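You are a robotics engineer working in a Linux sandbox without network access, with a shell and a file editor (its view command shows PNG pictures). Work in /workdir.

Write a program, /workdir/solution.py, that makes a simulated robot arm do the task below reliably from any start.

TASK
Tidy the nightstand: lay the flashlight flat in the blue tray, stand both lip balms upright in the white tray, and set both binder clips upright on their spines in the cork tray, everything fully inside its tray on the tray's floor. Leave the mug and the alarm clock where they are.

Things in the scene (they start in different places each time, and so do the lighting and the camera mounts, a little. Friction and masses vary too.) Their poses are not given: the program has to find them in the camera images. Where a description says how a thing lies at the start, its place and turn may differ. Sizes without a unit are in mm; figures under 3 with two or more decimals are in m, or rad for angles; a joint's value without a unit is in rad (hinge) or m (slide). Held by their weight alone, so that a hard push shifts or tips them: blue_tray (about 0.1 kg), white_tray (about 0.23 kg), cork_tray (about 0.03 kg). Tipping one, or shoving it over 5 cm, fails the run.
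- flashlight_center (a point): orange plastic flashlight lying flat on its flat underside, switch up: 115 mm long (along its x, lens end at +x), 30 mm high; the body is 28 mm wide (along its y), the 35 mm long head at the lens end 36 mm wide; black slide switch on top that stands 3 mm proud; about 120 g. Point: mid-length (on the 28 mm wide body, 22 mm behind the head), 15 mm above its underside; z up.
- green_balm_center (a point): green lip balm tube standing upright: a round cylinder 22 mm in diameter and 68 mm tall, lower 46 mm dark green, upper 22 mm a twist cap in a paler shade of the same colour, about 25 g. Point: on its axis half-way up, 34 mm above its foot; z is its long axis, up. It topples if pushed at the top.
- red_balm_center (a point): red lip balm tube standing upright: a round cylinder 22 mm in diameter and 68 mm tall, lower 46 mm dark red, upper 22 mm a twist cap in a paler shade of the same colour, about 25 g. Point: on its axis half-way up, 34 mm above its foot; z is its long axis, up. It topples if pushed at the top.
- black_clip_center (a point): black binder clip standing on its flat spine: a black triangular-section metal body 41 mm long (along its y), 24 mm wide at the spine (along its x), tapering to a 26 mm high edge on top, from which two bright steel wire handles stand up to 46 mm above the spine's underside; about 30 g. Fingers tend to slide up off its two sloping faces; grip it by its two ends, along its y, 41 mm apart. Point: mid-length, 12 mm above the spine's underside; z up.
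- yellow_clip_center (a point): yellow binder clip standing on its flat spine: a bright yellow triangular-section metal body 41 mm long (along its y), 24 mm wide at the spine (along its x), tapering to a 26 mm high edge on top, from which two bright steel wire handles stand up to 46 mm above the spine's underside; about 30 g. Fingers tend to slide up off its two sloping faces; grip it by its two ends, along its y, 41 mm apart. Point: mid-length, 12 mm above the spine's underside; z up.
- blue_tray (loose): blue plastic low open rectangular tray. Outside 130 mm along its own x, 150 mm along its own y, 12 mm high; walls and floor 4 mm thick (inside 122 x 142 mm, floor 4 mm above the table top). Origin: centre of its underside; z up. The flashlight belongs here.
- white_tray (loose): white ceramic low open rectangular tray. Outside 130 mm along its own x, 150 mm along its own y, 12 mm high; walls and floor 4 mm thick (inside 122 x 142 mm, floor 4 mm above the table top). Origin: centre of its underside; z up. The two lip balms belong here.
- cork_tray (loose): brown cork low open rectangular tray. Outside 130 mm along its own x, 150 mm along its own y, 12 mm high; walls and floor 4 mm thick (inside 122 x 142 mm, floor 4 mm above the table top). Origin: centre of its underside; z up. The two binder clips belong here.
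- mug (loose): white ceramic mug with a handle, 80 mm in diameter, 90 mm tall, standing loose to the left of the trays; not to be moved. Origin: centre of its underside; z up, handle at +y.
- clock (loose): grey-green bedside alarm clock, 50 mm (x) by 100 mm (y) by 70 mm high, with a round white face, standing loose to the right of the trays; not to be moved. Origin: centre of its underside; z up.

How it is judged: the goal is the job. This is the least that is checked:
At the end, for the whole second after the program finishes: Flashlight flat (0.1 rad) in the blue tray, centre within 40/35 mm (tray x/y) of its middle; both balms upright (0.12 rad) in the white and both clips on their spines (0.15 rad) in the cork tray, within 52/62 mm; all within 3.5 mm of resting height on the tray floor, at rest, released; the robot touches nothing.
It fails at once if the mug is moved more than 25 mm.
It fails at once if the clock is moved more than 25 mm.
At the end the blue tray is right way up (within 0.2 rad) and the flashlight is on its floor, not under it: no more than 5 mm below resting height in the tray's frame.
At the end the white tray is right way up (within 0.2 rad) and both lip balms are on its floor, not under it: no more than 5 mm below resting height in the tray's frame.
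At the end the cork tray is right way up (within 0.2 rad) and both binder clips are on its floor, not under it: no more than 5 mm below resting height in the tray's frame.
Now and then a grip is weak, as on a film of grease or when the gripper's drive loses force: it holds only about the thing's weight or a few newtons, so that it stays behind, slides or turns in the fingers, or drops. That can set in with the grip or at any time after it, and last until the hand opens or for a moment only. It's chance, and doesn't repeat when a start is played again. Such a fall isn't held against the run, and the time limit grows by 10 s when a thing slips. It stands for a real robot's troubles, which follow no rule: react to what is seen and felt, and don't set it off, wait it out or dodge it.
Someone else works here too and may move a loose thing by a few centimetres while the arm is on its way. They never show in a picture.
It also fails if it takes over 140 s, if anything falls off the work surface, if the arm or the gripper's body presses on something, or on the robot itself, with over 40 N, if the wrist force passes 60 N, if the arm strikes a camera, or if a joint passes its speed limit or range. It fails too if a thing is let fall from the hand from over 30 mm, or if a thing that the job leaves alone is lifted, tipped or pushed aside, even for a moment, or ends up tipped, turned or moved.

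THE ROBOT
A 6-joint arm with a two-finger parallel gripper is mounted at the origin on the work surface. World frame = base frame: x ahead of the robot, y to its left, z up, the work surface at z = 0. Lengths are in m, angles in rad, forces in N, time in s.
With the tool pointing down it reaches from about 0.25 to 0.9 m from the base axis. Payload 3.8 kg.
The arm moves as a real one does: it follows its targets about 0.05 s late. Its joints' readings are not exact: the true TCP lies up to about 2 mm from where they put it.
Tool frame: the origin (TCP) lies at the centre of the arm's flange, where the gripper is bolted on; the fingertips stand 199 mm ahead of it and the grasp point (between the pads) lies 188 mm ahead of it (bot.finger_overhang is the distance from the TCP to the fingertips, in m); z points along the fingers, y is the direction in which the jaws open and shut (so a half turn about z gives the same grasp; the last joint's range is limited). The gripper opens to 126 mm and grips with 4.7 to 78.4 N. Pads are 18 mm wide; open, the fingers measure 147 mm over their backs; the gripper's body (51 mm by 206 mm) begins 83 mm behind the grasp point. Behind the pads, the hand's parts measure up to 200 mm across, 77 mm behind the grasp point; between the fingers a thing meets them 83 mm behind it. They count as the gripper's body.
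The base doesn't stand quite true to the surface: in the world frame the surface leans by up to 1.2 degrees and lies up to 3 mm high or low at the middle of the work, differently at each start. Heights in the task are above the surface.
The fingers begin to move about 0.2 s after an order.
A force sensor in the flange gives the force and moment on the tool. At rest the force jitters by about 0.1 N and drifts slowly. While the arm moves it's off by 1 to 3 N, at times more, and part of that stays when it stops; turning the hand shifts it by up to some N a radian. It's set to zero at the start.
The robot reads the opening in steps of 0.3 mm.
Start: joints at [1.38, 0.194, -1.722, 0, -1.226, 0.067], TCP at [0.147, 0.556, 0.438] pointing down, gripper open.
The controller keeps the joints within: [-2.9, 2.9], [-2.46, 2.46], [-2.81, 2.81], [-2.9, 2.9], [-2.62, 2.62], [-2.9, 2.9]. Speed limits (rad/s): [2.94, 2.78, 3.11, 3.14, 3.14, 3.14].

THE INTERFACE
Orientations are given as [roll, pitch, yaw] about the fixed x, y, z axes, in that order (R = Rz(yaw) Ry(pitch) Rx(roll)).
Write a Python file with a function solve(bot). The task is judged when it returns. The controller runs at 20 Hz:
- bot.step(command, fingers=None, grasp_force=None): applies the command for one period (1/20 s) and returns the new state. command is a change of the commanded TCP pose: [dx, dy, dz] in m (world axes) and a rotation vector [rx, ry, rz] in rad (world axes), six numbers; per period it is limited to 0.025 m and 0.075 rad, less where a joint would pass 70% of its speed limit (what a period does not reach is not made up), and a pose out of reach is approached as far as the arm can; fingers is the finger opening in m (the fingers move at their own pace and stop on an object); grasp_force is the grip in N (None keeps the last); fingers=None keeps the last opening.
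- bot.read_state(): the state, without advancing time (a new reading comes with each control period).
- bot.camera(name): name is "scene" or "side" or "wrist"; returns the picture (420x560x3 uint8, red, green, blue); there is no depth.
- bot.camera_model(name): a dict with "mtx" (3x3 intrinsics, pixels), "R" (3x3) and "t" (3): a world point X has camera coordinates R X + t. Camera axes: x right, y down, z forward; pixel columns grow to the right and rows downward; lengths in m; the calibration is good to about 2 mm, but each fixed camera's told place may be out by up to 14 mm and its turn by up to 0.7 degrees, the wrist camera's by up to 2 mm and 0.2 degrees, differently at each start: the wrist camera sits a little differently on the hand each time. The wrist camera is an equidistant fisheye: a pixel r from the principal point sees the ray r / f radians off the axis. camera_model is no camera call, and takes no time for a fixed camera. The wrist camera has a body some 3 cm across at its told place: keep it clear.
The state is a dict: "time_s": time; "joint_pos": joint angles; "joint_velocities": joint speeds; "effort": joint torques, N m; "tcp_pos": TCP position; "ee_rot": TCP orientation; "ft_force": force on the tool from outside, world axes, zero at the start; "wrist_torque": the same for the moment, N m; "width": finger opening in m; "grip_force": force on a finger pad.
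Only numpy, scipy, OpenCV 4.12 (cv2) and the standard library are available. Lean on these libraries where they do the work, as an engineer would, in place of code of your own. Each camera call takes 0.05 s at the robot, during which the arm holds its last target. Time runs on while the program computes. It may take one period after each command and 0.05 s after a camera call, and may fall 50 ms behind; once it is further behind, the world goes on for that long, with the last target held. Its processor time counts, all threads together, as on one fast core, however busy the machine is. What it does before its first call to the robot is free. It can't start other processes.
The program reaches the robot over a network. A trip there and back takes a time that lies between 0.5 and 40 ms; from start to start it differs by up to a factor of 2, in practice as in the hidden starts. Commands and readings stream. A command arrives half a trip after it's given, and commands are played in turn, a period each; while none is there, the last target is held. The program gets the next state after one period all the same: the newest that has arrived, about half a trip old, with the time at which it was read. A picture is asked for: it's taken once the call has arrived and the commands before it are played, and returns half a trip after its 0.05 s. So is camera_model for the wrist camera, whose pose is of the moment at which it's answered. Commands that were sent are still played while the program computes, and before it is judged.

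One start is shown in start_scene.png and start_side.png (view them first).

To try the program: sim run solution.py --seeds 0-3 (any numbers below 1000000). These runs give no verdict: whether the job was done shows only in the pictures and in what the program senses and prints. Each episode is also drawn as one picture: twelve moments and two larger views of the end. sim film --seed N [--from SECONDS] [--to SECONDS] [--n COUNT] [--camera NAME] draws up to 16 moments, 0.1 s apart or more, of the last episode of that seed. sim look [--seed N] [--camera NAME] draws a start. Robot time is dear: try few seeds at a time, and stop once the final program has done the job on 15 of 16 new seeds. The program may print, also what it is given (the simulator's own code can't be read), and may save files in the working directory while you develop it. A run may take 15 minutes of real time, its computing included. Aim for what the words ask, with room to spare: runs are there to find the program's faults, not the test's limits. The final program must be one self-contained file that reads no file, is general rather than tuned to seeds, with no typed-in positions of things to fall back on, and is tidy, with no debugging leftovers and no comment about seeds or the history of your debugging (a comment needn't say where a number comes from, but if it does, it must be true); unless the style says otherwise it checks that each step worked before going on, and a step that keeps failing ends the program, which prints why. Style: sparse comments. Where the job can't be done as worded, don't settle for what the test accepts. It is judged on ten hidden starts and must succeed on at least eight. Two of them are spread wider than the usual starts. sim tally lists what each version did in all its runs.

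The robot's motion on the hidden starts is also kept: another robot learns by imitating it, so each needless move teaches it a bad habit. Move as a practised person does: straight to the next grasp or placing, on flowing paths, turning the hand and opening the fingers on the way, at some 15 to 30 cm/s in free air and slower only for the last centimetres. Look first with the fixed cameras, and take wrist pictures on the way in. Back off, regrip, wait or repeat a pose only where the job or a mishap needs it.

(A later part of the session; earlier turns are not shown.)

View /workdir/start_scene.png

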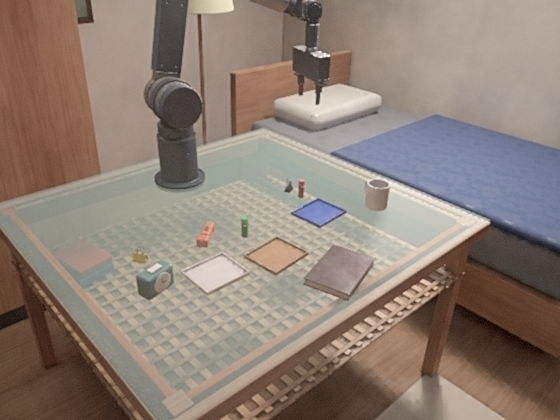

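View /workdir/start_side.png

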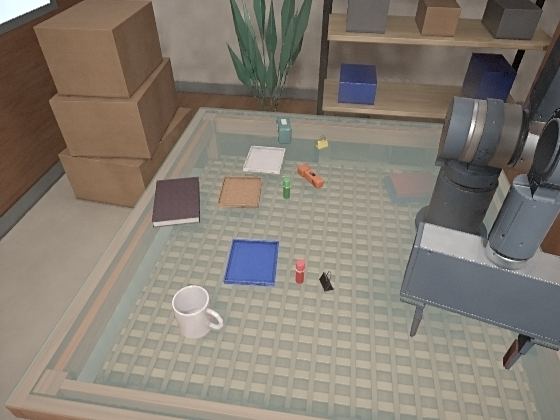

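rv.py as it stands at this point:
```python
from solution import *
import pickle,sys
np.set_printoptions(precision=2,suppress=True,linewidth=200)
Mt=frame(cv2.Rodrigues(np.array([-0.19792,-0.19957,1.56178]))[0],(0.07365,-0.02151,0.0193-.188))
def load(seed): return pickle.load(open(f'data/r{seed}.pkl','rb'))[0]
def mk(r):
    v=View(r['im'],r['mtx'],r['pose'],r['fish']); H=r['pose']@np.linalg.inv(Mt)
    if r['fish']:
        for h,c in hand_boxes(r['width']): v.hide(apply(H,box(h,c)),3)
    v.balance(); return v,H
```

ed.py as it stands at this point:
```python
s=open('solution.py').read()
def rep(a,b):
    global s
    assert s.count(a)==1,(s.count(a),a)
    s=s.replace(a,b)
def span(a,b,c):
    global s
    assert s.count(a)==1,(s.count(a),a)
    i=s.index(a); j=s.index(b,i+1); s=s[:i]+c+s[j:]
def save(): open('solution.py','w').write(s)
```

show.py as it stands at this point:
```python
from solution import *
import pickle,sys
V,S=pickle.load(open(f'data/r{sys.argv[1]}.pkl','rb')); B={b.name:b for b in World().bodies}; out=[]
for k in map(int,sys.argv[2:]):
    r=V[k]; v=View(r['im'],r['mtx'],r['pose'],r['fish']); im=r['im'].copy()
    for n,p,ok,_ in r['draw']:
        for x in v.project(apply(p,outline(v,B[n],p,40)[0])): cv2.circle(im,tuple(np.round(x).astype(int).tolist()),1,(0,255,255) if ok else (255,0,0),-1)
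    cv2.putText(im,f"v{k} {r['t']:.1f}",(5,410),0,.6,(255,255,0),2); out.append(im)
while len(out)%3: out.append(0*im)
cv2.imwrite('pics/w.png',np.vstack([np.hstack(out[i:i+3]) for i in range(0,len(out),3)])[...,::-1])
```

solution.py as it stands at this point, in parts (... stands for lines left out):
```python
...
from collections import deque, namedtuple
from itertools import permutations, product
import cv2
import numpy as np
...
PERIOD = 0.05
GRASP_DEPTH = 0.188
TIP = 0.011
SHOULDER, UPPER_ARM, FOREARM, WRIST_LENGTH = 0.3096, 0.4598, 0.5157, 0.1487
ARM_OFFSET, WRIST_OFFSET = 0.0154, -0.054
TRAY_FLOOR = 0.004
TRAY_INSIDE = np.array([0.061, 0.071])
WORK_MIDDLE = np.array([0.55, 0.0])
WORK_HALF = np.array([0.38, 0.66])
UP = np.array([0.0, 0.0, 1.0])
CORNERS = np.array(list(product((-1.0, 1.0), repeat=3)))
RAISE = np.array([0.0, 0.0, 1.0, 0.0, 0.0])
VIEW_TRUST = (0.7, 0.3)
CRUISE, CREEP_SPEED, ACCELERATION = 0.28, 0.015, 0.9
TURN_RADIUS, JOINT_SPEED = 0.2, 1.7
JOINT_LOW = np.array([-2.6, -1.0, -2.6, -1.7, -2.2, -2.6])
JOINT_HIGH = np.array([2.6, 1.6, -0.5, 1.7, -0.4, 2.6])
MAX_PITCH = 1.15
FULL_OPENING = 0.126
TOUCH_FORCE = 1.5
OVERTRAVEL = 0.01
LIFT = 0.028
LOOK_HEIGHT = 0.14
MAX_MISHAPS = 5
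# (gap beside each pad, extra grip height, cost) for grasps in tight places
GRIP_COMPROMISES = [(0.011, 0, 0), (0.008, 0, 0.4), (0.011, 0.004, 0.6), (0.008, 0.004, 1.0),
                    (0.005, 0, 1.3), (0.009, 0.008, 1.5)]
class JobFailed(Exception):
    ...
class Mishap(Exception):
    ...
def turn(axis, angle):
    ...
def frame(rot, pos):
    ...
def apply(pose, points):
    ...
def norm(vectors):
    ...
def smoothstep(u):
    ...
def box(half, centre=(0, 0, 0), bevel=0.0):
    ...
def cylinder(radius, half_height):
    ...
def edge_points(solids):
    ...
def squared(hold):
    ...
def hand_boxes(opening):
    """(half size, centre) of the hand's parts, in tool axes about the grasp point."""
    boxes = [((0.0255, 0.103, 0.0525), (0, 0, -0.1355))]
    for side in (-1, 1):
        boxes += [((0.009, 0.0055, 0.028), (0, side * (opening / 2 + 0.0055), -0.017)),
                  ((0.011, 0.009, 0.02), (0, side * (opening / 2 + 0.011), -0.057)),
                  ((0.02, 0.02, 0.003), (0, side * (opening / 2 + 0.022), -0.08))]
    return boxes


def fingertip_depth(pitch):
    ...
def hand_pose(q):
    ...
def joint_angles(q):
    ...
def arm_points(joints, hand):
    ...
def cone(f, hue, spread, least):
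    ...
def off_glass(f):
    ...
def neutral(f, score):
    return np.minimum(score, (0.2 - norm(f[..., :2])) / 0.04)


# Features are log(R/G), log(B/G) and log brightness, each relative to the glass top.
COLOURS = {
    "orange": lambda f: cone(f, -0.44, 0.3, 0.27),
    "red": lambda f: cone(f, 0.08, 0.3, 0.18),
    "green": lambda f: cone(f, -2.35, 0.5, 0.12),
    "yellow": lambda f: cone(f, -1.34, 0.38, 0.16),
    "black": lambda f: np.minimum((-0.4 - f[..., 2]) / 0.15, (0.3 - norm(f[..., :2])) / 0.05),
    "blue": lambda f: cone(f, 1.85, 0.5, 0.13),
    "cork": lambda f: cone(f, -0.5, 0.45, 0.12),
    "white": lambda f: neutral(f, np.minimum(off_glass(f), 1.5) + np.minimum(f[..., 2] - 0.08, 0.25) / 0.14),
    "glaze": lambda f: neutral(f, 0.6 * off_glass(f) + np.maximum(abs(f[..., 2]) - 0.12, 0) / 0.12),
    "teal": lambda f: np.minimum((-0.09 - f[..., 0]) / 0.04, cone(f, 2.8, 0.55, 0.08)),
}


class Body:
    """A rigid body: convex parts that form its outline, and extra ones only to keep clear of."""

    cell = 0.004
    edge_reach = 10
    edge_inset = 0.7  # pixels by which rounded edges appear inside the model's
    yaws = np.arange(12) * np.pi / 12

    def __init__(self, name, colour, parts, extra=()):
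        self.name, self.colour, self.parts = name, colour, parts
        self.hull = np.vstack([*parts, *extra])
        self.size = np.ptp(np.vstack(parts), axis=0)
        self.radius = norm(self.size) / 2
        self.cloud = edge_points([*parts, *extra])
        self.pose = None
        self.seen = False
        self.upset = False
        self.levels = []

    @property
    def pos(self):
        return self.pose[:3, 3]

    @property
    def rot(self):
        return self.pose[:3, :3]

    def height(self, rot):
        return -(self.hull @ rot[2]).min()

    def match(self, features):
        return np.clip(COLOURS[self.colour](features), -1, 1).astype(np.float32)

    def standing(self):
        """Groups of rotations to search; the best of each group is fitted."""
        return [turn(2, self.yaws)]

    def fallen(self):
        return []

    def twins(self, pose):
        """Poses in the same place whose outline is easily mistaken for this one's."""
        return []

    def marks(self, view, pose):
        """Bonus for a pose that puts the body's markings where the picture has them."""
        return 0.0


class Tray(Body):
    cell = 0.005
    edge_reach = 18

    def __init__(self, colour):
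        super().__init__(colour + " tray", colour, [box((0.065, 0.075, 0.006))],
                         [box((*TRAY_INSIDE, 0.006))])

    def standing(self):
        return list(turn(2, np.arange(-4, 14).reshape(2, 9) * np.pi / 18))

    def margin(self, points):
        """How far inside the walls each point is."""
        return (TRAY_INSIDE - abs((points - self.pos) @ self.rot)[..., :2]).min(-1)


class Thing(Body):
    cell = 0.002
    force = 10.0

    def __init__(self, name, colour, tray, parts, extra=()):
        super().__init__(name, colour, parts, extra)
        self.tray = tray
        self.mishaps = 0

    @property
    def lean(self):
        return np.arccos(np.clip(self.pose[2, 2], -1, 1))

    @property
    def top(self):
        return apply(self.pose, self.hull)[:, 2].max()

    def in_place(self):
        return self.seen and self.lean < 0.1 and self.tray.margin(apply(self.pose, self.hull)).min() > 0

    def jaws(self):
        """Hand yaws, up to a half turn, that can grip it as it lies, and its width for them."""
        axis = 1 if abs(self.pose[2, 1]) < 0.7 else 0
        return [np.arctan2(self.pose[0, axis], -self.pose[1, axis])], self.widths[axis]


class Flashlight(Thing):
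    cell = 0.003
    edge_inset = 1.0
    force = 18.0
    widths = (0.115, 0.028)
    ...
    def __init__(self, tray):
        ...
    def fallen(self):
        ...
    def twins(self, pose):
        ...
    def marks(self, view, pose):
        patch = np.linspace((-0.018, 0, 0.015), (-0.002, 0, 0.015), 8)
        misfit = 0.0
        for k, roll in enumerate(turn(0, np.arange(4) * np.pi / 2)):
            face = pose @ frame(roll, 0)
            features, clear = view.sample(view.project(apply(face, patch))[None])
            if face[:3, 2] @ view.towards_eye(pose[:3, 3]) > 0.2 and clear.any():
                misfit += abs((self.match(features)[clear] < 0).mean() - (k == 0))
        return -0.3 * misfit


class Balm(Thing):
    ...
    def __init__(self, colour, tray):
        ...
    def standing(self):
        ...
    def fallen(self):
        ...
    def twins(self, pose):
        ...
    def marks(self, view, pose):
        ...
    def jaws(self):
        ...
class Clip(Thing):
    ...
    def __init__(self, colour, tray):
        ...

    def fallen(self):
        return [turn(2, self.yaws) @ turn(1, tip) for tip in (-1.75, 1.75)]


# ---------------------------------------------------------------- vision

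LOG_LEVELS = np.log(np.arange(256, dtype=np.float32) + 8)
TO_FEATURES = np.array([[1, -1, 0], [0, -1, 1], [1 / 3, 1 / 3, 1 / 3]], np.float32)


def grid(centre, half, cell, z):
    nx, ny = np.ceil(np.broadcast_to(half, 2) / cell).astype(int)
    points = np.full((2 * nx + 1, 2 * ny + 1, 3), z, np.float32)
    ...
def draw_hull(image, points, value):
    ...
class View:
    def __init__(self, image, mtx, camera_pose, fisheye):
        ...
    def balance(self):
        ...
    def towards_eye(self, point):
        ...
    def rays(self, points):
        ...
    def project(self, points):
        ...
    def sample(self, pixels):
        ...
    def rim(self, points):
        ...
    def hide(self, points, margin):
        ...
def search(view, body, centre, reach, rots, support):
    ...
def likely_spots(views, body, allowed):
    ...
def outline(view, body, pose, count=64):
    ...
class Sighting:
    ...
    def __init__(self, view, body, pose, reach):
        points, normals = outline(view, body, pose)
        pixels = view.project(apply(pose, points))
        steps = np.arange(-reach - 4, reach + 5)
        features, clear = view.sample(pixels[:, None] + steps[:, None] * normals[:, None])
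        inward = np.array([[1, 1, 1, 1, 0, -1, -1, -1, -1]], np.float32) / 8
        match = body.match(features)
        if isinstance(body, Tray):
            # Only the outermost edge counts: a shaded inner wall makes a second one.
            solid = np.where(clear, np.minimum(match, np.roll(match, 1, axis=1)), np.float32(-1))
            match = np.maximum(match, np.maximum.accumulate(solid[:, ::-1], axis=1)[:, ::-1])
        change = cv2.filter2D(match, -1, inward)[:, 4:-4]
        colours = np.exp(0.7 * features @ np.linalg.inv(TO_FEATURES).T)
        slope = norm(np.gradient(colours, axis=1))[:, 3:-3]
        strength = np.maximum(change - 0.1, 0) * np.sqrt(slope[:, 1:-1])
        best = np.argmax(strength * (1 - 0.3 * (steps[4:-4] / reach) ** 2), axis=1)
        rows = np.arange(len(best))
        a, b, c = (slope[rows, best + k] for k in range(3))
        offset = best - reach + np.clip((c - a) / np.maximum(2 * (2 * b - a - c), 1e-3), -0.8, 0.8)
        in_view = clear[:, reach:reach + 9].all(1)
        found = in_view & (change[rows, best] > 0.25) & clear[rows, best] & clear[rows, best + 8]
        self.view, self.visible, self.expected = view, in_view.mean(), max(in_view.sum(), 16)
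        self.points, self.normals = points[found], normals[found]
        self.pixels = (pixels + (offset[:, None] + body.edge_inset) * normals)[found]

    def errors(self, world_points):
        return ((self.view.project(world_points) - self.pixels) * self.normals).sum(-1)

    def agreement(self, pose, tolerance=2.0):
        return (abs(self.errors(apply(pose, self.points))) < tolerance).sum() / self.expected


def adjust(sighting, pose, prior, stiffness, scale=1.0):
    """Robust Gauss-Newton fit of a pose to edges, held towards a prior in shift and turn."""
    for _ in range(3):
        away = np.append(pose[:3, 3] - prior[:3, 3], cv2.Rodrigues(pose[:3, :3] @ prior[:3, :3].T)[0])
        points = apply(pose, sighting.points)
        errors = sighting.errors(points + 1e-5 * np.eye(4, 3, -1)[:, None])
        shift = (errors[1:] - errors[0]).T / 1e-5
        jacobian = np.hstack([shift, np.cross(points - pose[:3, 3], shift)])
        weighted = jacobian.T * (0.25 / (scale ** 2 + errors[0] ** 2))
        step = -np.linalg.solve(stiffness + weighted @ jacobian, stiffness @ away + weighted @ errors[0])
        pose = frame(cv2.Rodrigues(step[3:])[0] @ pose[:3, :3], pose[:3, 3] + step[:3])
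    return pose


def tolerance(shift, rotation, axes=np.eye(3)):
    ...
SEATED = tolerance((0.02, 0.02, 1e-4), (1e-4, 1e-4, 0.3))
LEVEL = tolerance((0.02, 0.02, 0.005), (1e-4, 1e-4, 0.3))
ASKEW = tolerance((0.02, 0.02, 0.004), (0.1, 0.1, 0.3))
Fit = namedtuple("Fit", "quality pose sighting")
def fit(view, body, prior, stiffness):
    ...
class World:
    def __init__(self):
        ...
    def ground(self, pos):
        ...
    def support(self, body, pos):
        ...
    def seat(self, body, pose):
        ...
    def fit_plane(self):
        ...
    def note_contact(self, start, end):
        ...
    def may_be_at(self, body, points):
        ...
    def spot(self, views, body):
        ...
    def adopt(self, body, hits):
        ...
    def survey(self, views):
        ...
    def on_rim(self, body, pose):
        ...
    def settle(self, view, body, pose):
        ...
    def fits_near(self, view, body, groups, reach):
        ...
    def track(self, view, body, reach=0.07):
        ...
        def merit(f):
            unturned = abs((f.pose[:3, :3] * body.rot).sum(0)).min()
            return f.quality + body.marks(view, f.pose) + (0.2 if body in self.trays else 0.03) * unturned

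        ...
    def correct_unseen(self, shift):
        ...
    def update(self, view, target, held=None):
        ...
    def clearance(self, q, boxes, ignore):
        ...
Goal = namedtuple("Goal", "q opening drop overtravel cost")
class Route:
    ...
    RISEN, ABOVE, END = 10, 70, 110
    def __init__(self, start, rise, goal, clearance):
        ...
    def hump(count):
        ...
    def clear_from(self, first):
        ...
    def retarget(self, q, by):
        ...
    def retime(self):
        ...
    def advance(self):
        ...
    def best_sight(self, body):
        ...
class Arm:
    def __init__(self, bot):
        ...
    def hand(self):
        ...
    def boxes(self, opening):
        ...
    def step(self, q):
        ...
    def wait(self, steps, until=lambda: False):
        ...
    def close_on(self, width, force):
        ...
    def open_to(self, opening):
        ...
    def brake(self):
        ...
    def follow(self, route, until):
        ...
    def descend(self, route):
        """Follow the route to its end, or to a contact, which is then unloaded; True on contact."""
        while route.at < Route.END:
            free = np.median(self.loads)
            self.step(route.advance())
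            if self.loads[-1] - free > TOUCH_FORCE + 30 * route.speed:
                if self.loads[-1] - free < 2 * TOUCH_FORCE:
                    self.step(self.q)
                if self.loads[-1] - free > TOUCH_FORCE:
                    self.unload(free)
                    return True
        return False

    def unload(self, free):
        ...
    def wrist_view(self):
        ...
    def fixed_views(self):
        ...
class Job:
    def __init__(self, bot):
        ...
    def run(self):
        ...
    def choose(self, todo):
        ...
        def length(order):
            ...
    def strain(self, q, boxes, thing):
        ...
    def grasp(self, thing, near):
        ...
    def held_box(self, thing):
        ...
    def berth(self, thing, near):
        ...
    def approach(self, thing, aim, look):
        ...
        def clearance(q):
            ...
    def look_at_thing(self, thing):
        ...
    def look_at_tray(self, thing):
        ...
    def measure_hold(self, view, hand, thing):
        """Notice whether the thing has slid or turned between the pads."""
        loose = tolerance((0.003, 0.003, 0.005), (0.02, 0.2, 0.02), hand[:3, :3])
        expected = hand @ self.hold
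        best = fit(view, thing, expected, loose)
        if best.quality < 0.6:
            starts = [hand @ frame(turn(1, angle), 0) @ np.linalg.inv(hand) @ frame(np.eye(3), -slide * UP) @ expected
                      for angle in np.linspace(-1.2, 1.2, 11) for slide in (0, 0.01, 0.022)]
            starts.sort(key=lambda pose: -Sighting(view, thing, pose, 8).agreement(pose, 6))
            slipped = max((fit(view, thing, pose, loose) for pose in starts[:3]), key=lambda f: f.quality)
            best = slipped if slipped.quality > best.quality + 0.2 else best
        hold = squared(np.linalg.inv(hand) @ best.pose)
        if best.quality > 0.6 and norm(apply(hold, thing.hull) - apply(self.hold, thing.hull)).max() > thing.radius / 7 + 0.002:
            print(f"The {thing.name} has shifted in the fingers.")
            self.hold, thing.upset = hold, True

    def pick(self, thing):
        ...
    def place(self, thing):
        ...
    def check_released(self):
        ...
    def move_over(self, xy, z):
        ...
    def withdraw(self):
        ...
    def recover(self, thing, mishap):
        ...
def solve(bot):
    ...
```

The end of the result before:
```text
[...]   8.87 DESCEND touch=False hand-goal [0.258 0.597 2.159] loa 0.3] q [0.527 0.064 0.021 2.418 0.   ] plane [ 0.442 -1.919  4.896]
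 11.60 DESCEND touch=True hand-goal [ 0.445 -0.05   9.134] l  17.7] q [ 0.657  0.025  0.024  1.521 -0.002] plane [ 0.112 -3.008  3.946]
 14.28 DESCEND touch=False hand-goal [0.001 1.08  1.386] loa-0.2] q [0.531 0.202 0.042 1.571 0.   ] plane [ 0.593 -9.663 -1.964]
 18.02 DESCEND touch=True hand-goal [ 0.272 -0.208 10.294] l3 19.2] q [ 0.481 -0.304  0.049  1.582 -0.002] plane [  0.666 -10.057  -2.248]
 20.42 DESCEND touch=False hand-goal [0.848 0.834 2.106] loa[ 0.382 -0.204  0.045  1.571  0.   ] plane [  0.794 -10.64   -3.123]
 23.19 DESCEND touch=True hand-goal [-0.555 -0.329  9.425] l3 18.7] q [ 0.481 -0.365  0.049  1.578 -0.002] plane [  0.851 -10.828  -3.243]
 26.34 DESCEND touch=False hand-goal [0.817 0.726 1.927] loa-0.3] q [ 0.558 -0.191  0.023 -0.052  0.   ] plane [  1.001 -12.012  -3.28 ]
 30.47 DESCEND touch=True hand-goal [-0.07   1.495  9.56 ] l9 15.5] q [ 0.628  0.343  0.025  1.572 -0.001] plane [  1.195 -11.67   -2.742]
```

```bash
cd /workdir; awk '$1>15.5 && $1<36' data/r2.log; echo; awk '$1>14 && $1<23' data/r3.log
```

```text
 15.68   v12 cork tray   True q 1.00 vis 0.97 at [ 535. -108.    4.] d [-3.5 -2.7] yaw -3.06 up 1.00 lv [-2.9] 6ms
 15.68   v12 yellow clip True q 0.83 vis 1.00 at [532. -78.  14.] d [-3.7 -3.6] yaw -1.49 up 1.00 lv [] 7ms
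 15.68   v12 flashlight  True q 0.98 vis 0.45 at [ 389. -227.   12.] d [-2.7 -5.8] yaw 0.17 up 1.00 lv [] 8ms
 16.35   v13 flashlight  True q 1.00 vis 0.64 at [ 391. -227.   11.] d [2.  0.4] yaw 0.17 up 1.00 lv [-2.9] 11ms
 16.35 GOAL [ 0.387 -0.228  0.017  0.166  0.   ] open 0.050 cost 0.08
 17.00 DESCEND touch=False hand-goal [ 0.573 -0.061  1.882] loads [-0.5 -0.2  0.  -0.2  0.2  1.1  0.4 -0.3] q [ 0.387 -0.228  0.017  0.166  0.   ] plane [-0.988 -1.588 12.427]
 17.35 PICKED flashlight w 0.0281 f 18.2
 19.62   v14 hold flashlight q 1.00 vis 0.38 [-0.2  1.1  2. ] [-0.01 -0.03  0.01] adopted [0. 0. 0.] [0. 0. 0.]
 19.62   v14 blue tray   True q 0.98 vis 0.69 at [574. 243.   8.] d [ 1.4 17.5] yaw -3.04 up 1.00 lv [3.3] 36ms
 20.12 >>> The flashlight has shifted in the fingers.
 20.12   v15 hold flashlight q 0.97 vis 0.38 [-0.2  2.8  6.1] [-0.01 -0.13  0.  ] adopted [-0.1  0.   7.4] [ 0.   -0.06  0.  ]
 20.12   v15 blue tray   True q 0.98 vis 0.66 at [574. 241.   8.] d [ 0.2 -1.8] yaw -3.04 up 1.00 lv [3.2] 8ms
 20.12 GOAL [ 0.575  0.236  0.025  1.668 -0.064] open 0.048 cost 0.16
 21.38 DESCEND touch=True hand-goal [0.212 0.519 5.211] loads [-0.6 -0.7 -0.6 -0.6 -0.5  1.6  3.2  3.2] q [ 0.575  0.236  0.031  1.668 -0.064] plane [-0.651 -0.605 13.134]
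 22.04   v16 flashlight  True q 0.87 vis 0.68 at [577. 242.  22.] d [2.5 1. ] yaw 1.66 up 1.00 lv [] 108ms
 22.72   v17 blue tray   True q 0.94 vis 0.83 at [574. 239.   9.] d [-0.6 -1.3] yaw -3.04 up 1.00 lv [3.5] 10ms
 22.72   v17 flashlight  True q 0.55 vis 1.00 at [581. 241.  22.] d [ 4.2 -1.1] yaw 1.57 up -1.00 lv [] 127ms
 22.72   v17 green balm  False q 0.00 vis 0.00 at [477. 100.  35.] d [0. 0.] yaw 3.14 up 1.00 lv [] 16ms
 23.23   v18 green balm  True q 0.89 vis 1.00 at [476. 102.  35.] d [-1.2  2.8] yaw -3.12 up 1.00 lv [4.8] 16ms
 23.23 GOAL [0.476 0.102 0.043 1.571 0.   ] open 0.044 cost 0.28
 23.98 DESCEND touch=False hand-goal [0.344 0.599 1.321] loads [-0.3  0.3  0.4  0.7  0.9  0.8  0.4  0.2] q [0.476 0.102 0.043 1.571 0.   ] plane [-0.467 -0.611 13.386]
 24.38 PICKED green balm w 0.0215 f 10.0
 26.49   v19 hold green balm q 0.81 vis 0.25 [-0.4  0.6  0.5] [-0.    0.01  0.  ] adopted [0. 0. 0.] [0. 0. 0.]
 26.49   v19 red balm    True q 0.96 vis 0.70 at [ 599. -346.   33.] d [ 1.9 -0.3] yaw 2.52 up 1.00 lv [-4.5] 4ms
 26.49   v19 white tray  True q 1.00 vis 0.56 at [ 625. -350.    1.] d [ 1.5 -1.8] yaw 3.05 up 1.00 lv [-5.5] 8ms
 26.76   v20 hold green balm q 0.94 vis 0.25 [-0.7  0.6  0.5] [-0.    0.02  0.  ] adopted [0. 0. 0.] [0. 0. 0.]
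 26.76   v20 red balm    True q 0.97 vis 1.00 at [ 599. -344.   33.] d [-0.3  1.7] yaw 2.55 up 1.00 lv [-3.2] 8ms
 26.76   v20 white tray  True q 1.00 vis 0.62 at [ 625. -348.    1.] d [-0.5  1.8] yaw 3.05 up 1.00 lv [-6.4] 4ms
 26.76 GOAL [ 0.653 -0.35   0.032  1.478 -0.001] open 0.042 cost 0.88
 27.66 DESCEND touch=True hand-goal [ 0.014 -0.445  9.711] loads [ 0.3 -0.3  0.4  0.1  0.5  0.   9.5 17. ] q [ 0.653 -0.35   0.042  1.478 -0.001] plane [-0.049 -1.16  13.201]
 28.43   v21 white tray  True q 1.00 vis 0.69 at [ 625. -348.    1.] d [0.  0.4] yaw 3.04 up 1.00 lv [-3.5] 7ms
 28.43   v21 red balm    True q 0.94 vis 1.00 at [ 598. -345.   33.] d [-0.4 -0.8] yaw 2.56 up 1.00 lv [-0.7] 4ms
 28.43   v21 green balm  True q 0.86 vis 1.00 at [ 654. -352.   33.] d [ 1.1 -0.9] yaw 2.99 up 1.00 lv [0.2] 8ms
 30.69   v22 blue tray   True q 0.90 vis 0.66 at [575. 242.   9.] d [1.3 2.9] yaw -3.04 up 1.00 lv [3.9] 8ms
 30.69   v22 flashlight  True q 0.91 vis 1.00 at [576. 243.  22.] d [-5.3  1.9] yaw 1.66 up 1.00 lv [] 106ms
 31.58   v23 blue tray   True q 1.00 vis 0.64 at [574. 241.   9.] d [-0.6 -1.6] yaw -3.04 up 1.00 lv [4.2] 6ms
 31.58   v23 flashlight  True q 0.98 vis 0.83 at [576. 241.  22.] d [-0.3 -2.5] yaw 1.66 up 1.00 lv [] 104ms
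 31.58 GOAL [0.576 0.237 0.028 1.656 0.   ] open 0.050 cost 0.24
 33.30 DESCEND touch=False hand-goal [0.004 0.505 1.232] loads [0.5 0.4 0.8 0.2 0.4 0.2 0.3 0.2] q [0.576 0.237 0.028 1.656 0.   ] plane [ 0.09  -0.574 13.139]
 33.65 PICKED flashlight w 0.0278 f 15.5
 34.06   v24 hold flashlight q 1.00 vis 0.37 [0.1 2.7 6.8] [-0.02 -0.05 -0.  ] adopted [0. 0. 0.] [0. 0. 0.]
 34.06   v24 blue tray   True q 0.95 vis 0.64 at [574. 240.   9.] d [-0.1 -0.3] yaw -3.04 up 1.00 lv [3.2] 4ms
 34.06 GOAL [ 0.575  0.237  0.019  1.671 -0.001] open 0.048 cost 0.15
 34.91 DESCEND touch=True hand-goal [0.582 0.338 9.931] loads [-1.  -1.  -1.  -1.  -0.9 -0.7 12.4 31.9] q [ 0.575  0.237  0.029  1.671 -0.001] plane [ 0.077 -0.614 13.11 ]
 35.58   v25 blue tray   True q 0.97 vis 0.62 at [575. 241.   9.] d [0.9 0.7] yaw -3.04 up 1.00 lv [5.5] 7ms
 35.58   v25 flashlight  True q 0.90 vis 0.64 at [578. 242.  22.] d [2.6 1.3] yaw 1.67 up 1.00 lv [] 100ms

 14.07   v12 white tray  True q 0.98 vis 1.00 at [ 643. -203.    6.] d [-0.3  2.7] yaw -3.09 up 1.00 lv [0.1] 8ms
 14.07   v12 red balm    True q 0.97 vis 1.00 at [ 616. -205.   38.] d [-0.8  0.7] yaw -3.12 up 1.00 lv [0.6] 3ms
 14.07   v12 green balm  True q 0.94 vis 0.78 at [ 519. -387.   32.] d [7.6 7.1] yaw -3.12 up 1.00 lv [0.7] 12ms
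 14.63   v13 green balm  True q 0.70 vis 1.00 at [ 519. -388.   32.] d [ 0.1 -0.1] yaw -3.13 up 1.00 lv [] 11ms
 14.63 GOAL [ 0.519 -0.388  0.04  -0.785  0.   ] open 0.044 cost 0.00
 15.43 DESCEND touch=False hand-goal [ 0.174 -0.573  1.842] loads [-0.8 -0.2  0.1 -0.1 -0.2 -0.4 -0.1 -0.4] q [ 0.519 -0.388  0.04  -0.785  0.   ] plane [ 0.01  11.909  3.692]
 15.83 PICKED green balm w 0.0215 f 10.0
 16.95   v14 hold green balm q 0.44 vis 0.23 [-0.5 -0.1  0.2] [ 0.   -0.09 -0.  ] adopted [0. 0. 0.] [0. 0. 0.]
 16.95   v14 white tray  True q 1.00 vis 0.62 at [ 643. -204.    6.] d [-0.3 -1.5] yaw -3.09 up 1.00 lv [0.5] 4ms
 17.37 >>> The green balm has shifted in the fingers.
 17.37   v15 hold green balm q 0.25 vis 0.23 [-0.2  0.5 -0.2] [-0.   -0.03  0.  ] adopted [-20.5   0.   13.5] [ 0.   -0.69  0.  ]
 17.37   v15 white tray  True q 0.98 vis 0.69 at [ 641. -205.    6.] d [-1.4 -0.6] yaw -3.09 up 1.00 lv [-0.5] 4ms
 18.38   v16 hold green balm q 0.50 vis 0.22 [ 0.4  1.3 -0.5] [0.   0.01 0.  ] adopted [0. 0. 0.] [0. 0. 0.]
 18.38   v16 white tray  True q 0.97 vis 0.58 at [ 643. -204.    6.] d [1.9 1.1] yaw -3.09 up 1.00 lv [-0.9] 4ms
 18.99 >>> The green balm has shifted in the fingers.
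 18.99   v17 hold green balm q 0.25 vis 0.20 [ 0.5  1.7 -0.4] [0.   0.02 0.  ] adopted [18.6  0.   6. ] [0.  0.6 0. ]
 18.99   v17 white tray  True q 0.96 vis 0.44 at [ 644. -205.    6.] d [ 0.8 -1.3] yaw -3.09 up 1.00 lv [] 4ms
 19.41   v18 hold green balm q 0.40 vis 0.47 [-2.  -1.2 -0.1] [-0.    0.05 -0.  ] adopted [0. 0. 0.] [0. 0. 0.]
 19.41   v18 white tray  True q 0.97 vis 0.53 at [ 644. -206.    6.] d [ 0.3 -0.8] yaw -3.10 up 1.00 lv [] 4ms
 20.02   v19 hold green balm q 0.00 vis 0.47 [0. 0. 0.] [0. 0. 0.] adopted [0. 0. 0.] [0. 0. 0.]
 20.02   v19 red balm    True q 0.92 vis 0.92 at [ 616. -205.   38.] d [0.2 0.3] yaw 3.14 up 1.00 lv [1.3] 4ms
 20.02   v19 white tray  True q 1.00 vis 0.64 at [ 643. -204.    6.] d [-0.9  1.8] yaw -3.09 up 1.00 lv [-0.4] 8ms
 20.02 GOAL [ 0.671 -0.202  0.057 -1.522 -0.099] open 0.042 cost 0.45
 21.38 DESCEND touch=False hand-goal [-0.097 -0.363  1.902] loads [-0.4 -0.2 -0.3 -0.3  0.2 -0.2 -0.1 -0.2] q [ 0.671 -0.202  0.057 -1.522 -0.099] plane [ 0.016 11.911  3.503]
 22.14   v20 red balm    True q 0.90 vis 0.64 at [ 616. -205.   38.] d [0.4 0.3] yaw -3.12 up 1.00 lv [1.9] 8ms
 22.14   v20 green balm  True q 0.70 vis 1.00 at [ 670. -206.   39.] d [-1.3 -2.9] yaw -3.09 up 1.00 lv [] 20ms
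```

```bash
cd /workdir; export OPENBLAS_NUM_THREADS=1; python3 - <<'E'
from rv import *
B={b.name:b for b in World().bodies}
o=[]
for sd,k,n in ((3,13,'green balm'),(3,15,'green balm'),(3,9,'red balm'),(2,15,'flashlight'),(1,5,'black clip')):
    r=load(sd)[k]; v,H=mk(r); f=v.features-v.glass
    g=np.repeat(np.clip(128+B[n].match(f)*127,0,255).astype('u1')[...,None],3,2); g[v.clear==0,2]=128
    c=lambda a:cv2.resize(a[140:340,260:400],None,fx=2.5,fy=2.5)
    o.append(np.vstack([c(r['im']),c(g)]))
    if k in(15,9): print(f[215:315:8,326].T)
r=load(2)[17]['im']; o=np.hstack(o)
cv2.imwrite('pics/w.png',np.vstack([o,np.pad(r,((0,0),(0,o.shape[1]-560),(0,0)))])[...,::-1])
E
```

View /workdir/pics/w.png

```text
[[ 0.03 -0.02 -0.05 -0.07 -0.16 -0.26 -0.34 -0.47 -0.48 -0.43 -0.45 -0.22  0.04]
 [ 0.04 -0.02 -0.04 -0.07 -0.17 -0.32 -0.37 -0.39 -0.36 -0.33 -0.35 -0.18  0.04]
 [ 0.33 -0.08 -0.2  -0.29 -0.33 -0.51 -0.59 -0.73 -0.74 -0.3  -0.13  0.05  0.32]]
[[ 0.01  0.28  0.37  0.45  0.33  0.59  0.63  0.58  0.6   0.56  0.57  0.57  0.02]
 [-0.   -0.   -0.   -0.    0.04  0.07  0.13  0.09  0.09  0.11  0.11  0.08 -0.01]
 [ 0.08 -0.34 -0.46 -0.55 -0.28 -0.38 -0.5  -0.5  -0.77 -0.64 -0.6  -0.62  0.06]]
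[[ 0.32  0.    0.02  0.02 -0.01 -0.01  0.04  0.39  0.4   0.4   0.43  0.2   0.39]
 [-0.18  0.07  0.05  0.06  0.08  0.09  0.05 -0.25 -0.25 -0.26 -0.24 -0.05 -0.24]
 [-0.04 -0.84 -0.77 -0.91 -0.15 -0.15 -0.83 -0.1  -0.07 -0.08 -0.35  0.22 -0.05]]
```

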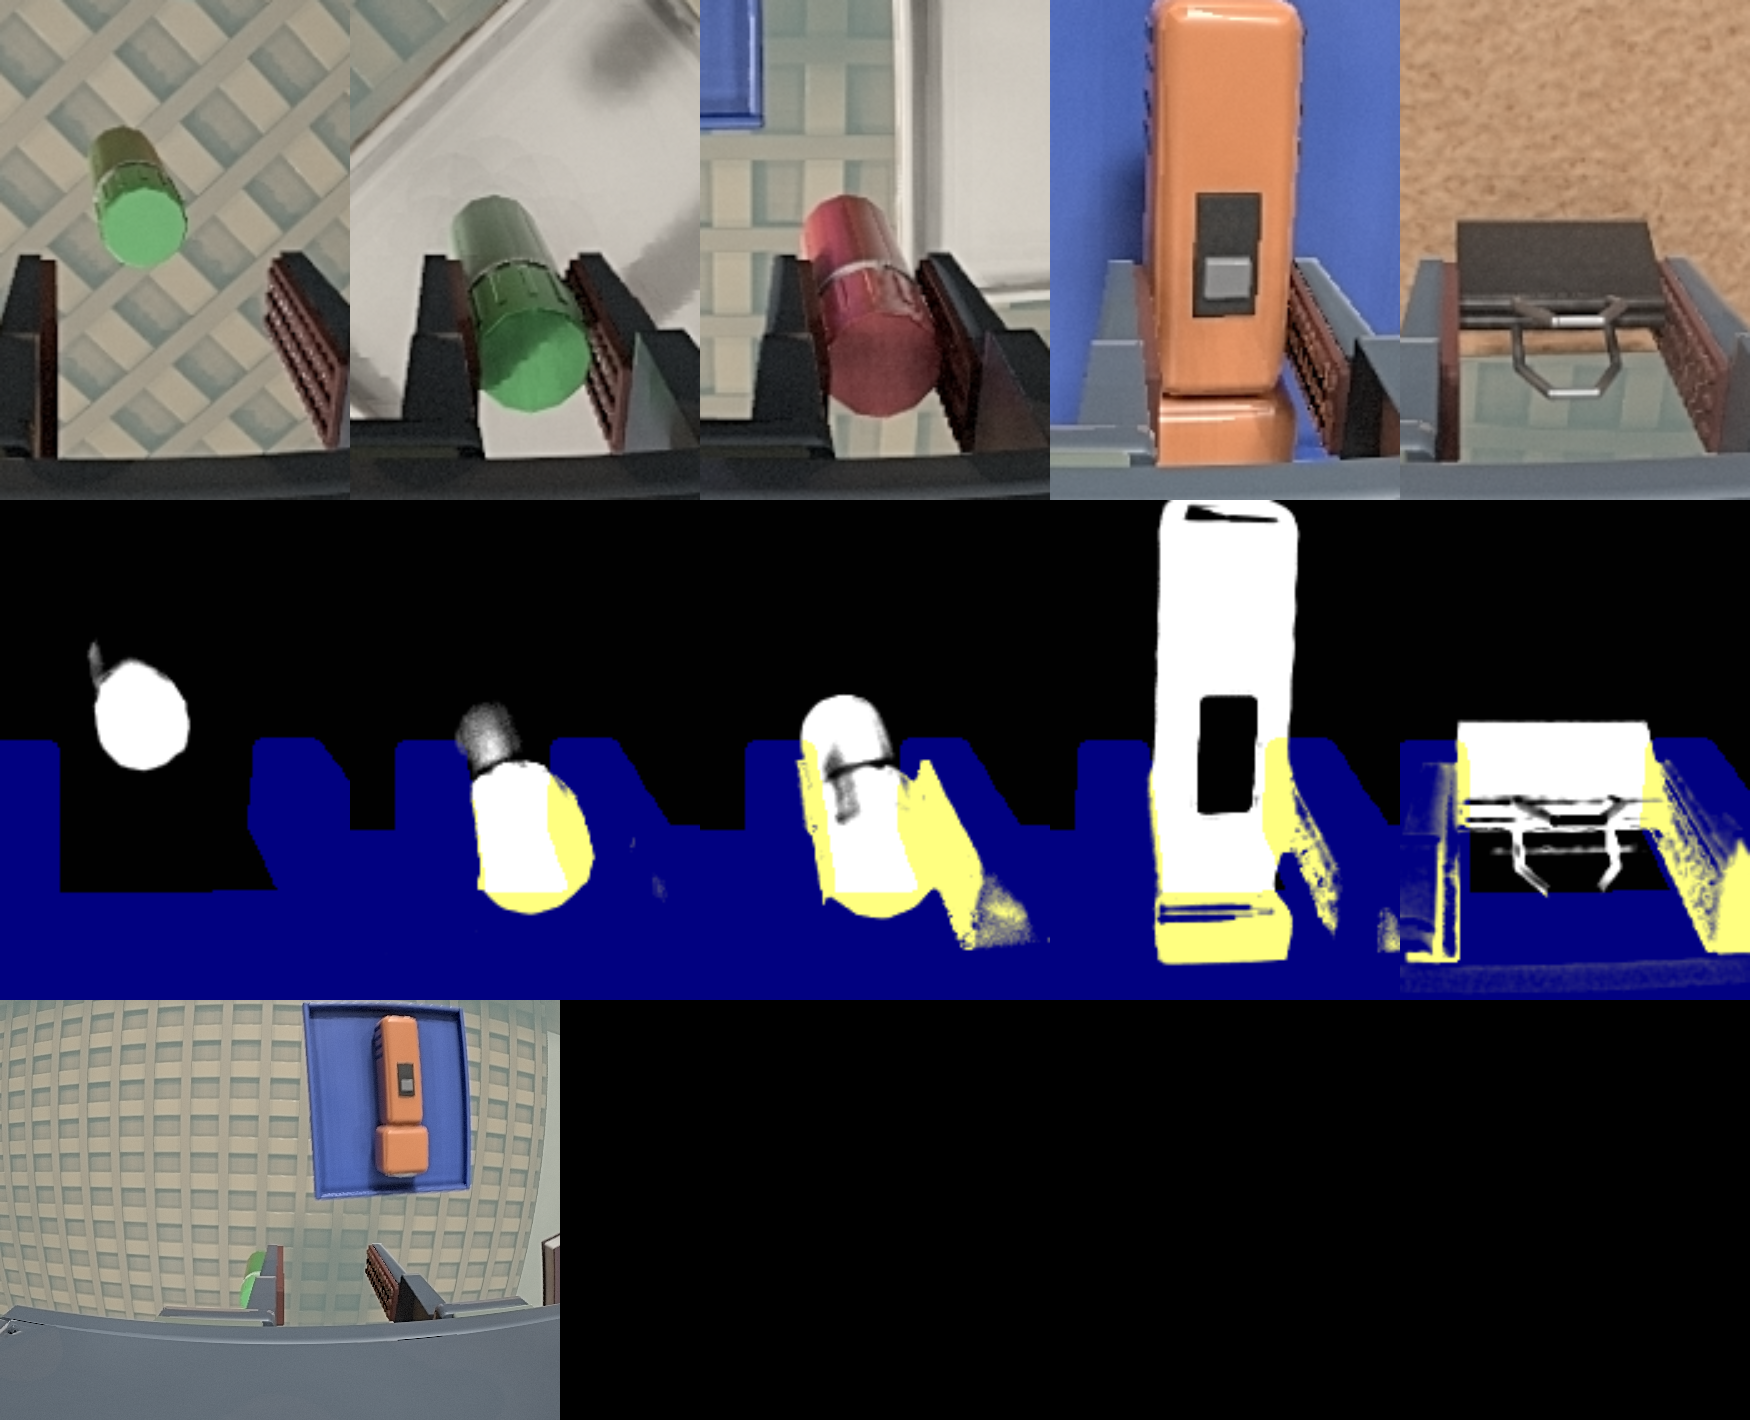

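```bash
cd /workdir; export OPENBLAS_NUM_THREADS=1; python3 - <<'E'
from ed import *
rep("    boxes = [((0.0255, 0.103, 0.0525), (0, 0, -0.1355))]\n","    boxes = [((0.0255, 0.103, 0.048), (0, 0, -0.14)), ((0.021, 0.103, 0.005), (0, 0, -0.088))]\n")
rep("        strength = np.maximum(change - 0.1, 0) * np.sqrt(slope[:, 1:-1])\n",'''        # Glossy sides seen at a glancing angle lose their colour, so a plain strong edge also counts.
        beyond = cv2.filter2D(match, -1, np.maximum(-2 * inward, 0))[:, 4:-4]
        plain = (slope[:, 1:-1] > PLAIN_EDGE) & (beyond < -0.5) & isinstance(body, Thing)
        strength = (np.maximum(change - 0.1, 0) + 0.35 * plain) * np.sqrt(slope[:, 1:-1])
''')
rep("        found = in_view & (change[rows, best] > 0.25) & clear[rows, best] & clear[rows, best + 8]\n",'''        coloured = change[rows, best] > 0.25
        found = in_view & (coloured | plain[rows, best]) & clear[rows, best + 2] & clear[rows, best + 7]
        self.weights = np.where(coloured, 1.0, 0.75)[found]
''')
rep("clear[:, reach:reach + 9]","clear[:, reach + 2:reach + 8]")
rep("return (abs(self.errors(apply(pose, self.points))) < tolerance).sum() / self.expected","return (abs(self.errors(apply(pose, self.points))) < within) @ self.weights / self.expected")
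rep("pose, tolerance=2.0)","pose, within=2.0)")
rep("LOG_LEVELS =","PLAIN_EDGE = 0.09\nLOG_LEVELS =")
rep("def adjust(",'''def overlap(view, body, poses):
    """For each pose, how well its silhouette covers the body's colour around it."""
    shapes = [[view.project(apply(pose, part)) for part in body.parts] for pose in poses]
    corners = np.vstack(sum(shapes, []))
    size = np.array(view.clear.shape[::-1])
    low = np.clip(corners.min(0) - 25, 0, size - 2).astype(int)
    high = np.clip(corners.max(0) + 25, low + 2, size).astype(int)
    window = np.s_[low[1]:high[1]:2, low[0]:high[0]:2]
    clear = view.clear[window] > 0
    colour = (body.match(view.features[window] - view.glass) > 0) & clear
    scores = []
    for shape in shapes:
        inside = np.zeros(clear.shape, np.uint8)
        for part in shape:
            draw_hull(inside, (part - low) / 2, 1)
        scores.append(inside[colour].sum() / (colour.sum() + 0.4 * inside[clear & ~colour].sum() + 1))
    return np.array(scores)


def adjust(''')
span("        best = fit(view, thing, expected, loose)","    def pick(",'''        if Sighting(view, thing, expected, 6).agreement(expected, 5) > 0.7:
            return
        starts = [frame(np.eye(3), -slide * UP) @ hand @ frame(turn(1, angle), 0) @ self.hold
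                  for angle in np.linspace(-1.2, 1.2, 17) for slide in (0, 0.008, 0.016, 0.026)]
        ranked = np.argsort(-overlap(view, thing, starts))
        fits = [fit(view, thing, expected, 30 * loose), fit(view, thing, expected, loose),
                *(fit(view, thing, starts[k], loose) for k in ranked[:3])]
        merits = overlap(view, thing, [f.pose for f in fits]) + [f.quality for f in fits]
        if merits.max() > max(merits[0] + 0.3, 1.4):
            print(f"The {thing.name} has shifted in the fingers.")
            self.hold, thing.upset = squared(np.linalg.inv(hand) @ fits[np.argmax(merits)].pose), True

''')
rep('''> 0.2 and clear.any():
                misfit += abs((self.match(features)[clear] < 0).mean() - (k == 0))''','''> 0.45 and clear.any():
                misfit += abs((features[clear, 0] < 0.17).mean() - (k == 0))''')
rep("(0.2 if body in self.trays else 0.03) * unturned","(0.2 if body in self.trays else 0.03) * unturned\n                    - (0.03 if body.upset else 0.2) * (f.pose[2, 2] < 0.7))")
rep("return f.quality + body.marks","return (f.quality + body.marks")
rep('''            if self.loads[-1] - free > TOUCH_FORCE + 30 * route.speed:
                if self.loads[-1] - free < 2 * TOUCH_FORCE:
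                    self.step(self.q)
                if self.loads[-1] - free > TOUCH_FORCE:
                    self.unload(free)
                    return True
''','''            if self.loads[-1] - free > (SEAT_FORCE if self.held_width else TOUCH_FORCE + 30 * route.speed):
                self.unload(free)
                return True
''')
rep("TOUCH_FORCE = 1.5","TOUCH_FORCE, SEAT_FORCE = 2.0, 4.0")
rep("    force = 18.0\n","    force = 15.0\n")
save()
E
cat > ev.py <<'E'
from rv import *
import time
class J(Job):
    def __init__(s): pass
Q={}
for sd in sys.argv[1:]:
  for k,r in enumerate(load(sd)):
    if not r['fish']: continue
    v,H=mk(r); B={b.name:b for b in World().bodies} if k==2 else B
    for n,p,ok,p0 in r['draw']:
        b=B[n]
        if norm(p0[:3,3]-H[:3,3])<.015:
            j=J(); j.hold=np.linalg.inv(H)@p0; h=j.hold.copy(); j.measure_hold(v,H,b); Q.setdefault('H '+n,[]).append(Sighting(v,b,p0,6).agreement(p0,5))
            if (h!=j.hold).any(): print(sd,k,(j.hold-h)[:3,3]*1000)
            for part in b.parts: v.hide(apply(p0,part),5)
        elif ok: Q.setdefault(n,[]).append(fit(v,b,p,LEVEL).quality)
for n in sorted(Q): print(n,len(Q[n]),np.sort(Q[n])[:6],np.median(Q[n]).round(2))
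E
python3 ev.py 1 2 3 4
```

```text
H black clip 8 [0.65 0.78 0.83 0.88 0.93 0.93] 0.9
H flashlight 9 [0.62 0.71 0.95 0.96 0.98 0.99] 0.98
H green balm 8 [0.84 0.88 0.91 0.96 0.99 0.99] 0.97
H red balm 8 [0.92 0.95 0.95 1.   1.   1.  ] 1.0
H yellow clip 8 [0.78 0.8  0.82 0.85 0.86 0.89] 0.85
black clip 21 [0.65 0.66 0.77 0.82 0.83 0.84] 0.93
blue tray 28 [0.9  0.91 0.91 0.95 0.95 0.95] 1.0
cork tray 25 [0.9  0.91 0.91 0.92 0.92 0.92] 0.96
flashlight 26 [0.57 0.87 0.87 0.88 0.89 0.89] 0.96
green balm 27 [0.5  0.51 0.54 0.66 0.74 0.75] 0.86
red balm 28 [0.79 0.85 0.86 0.88 0.89 0.9 ] 0.94
white tray 32 [0.88 0.92 0.93 0.97 0.97 0.97] 1.0
yellow clip 22 [0.78 0.84 0.86 0.9  0.91 0.94] 0.95
```

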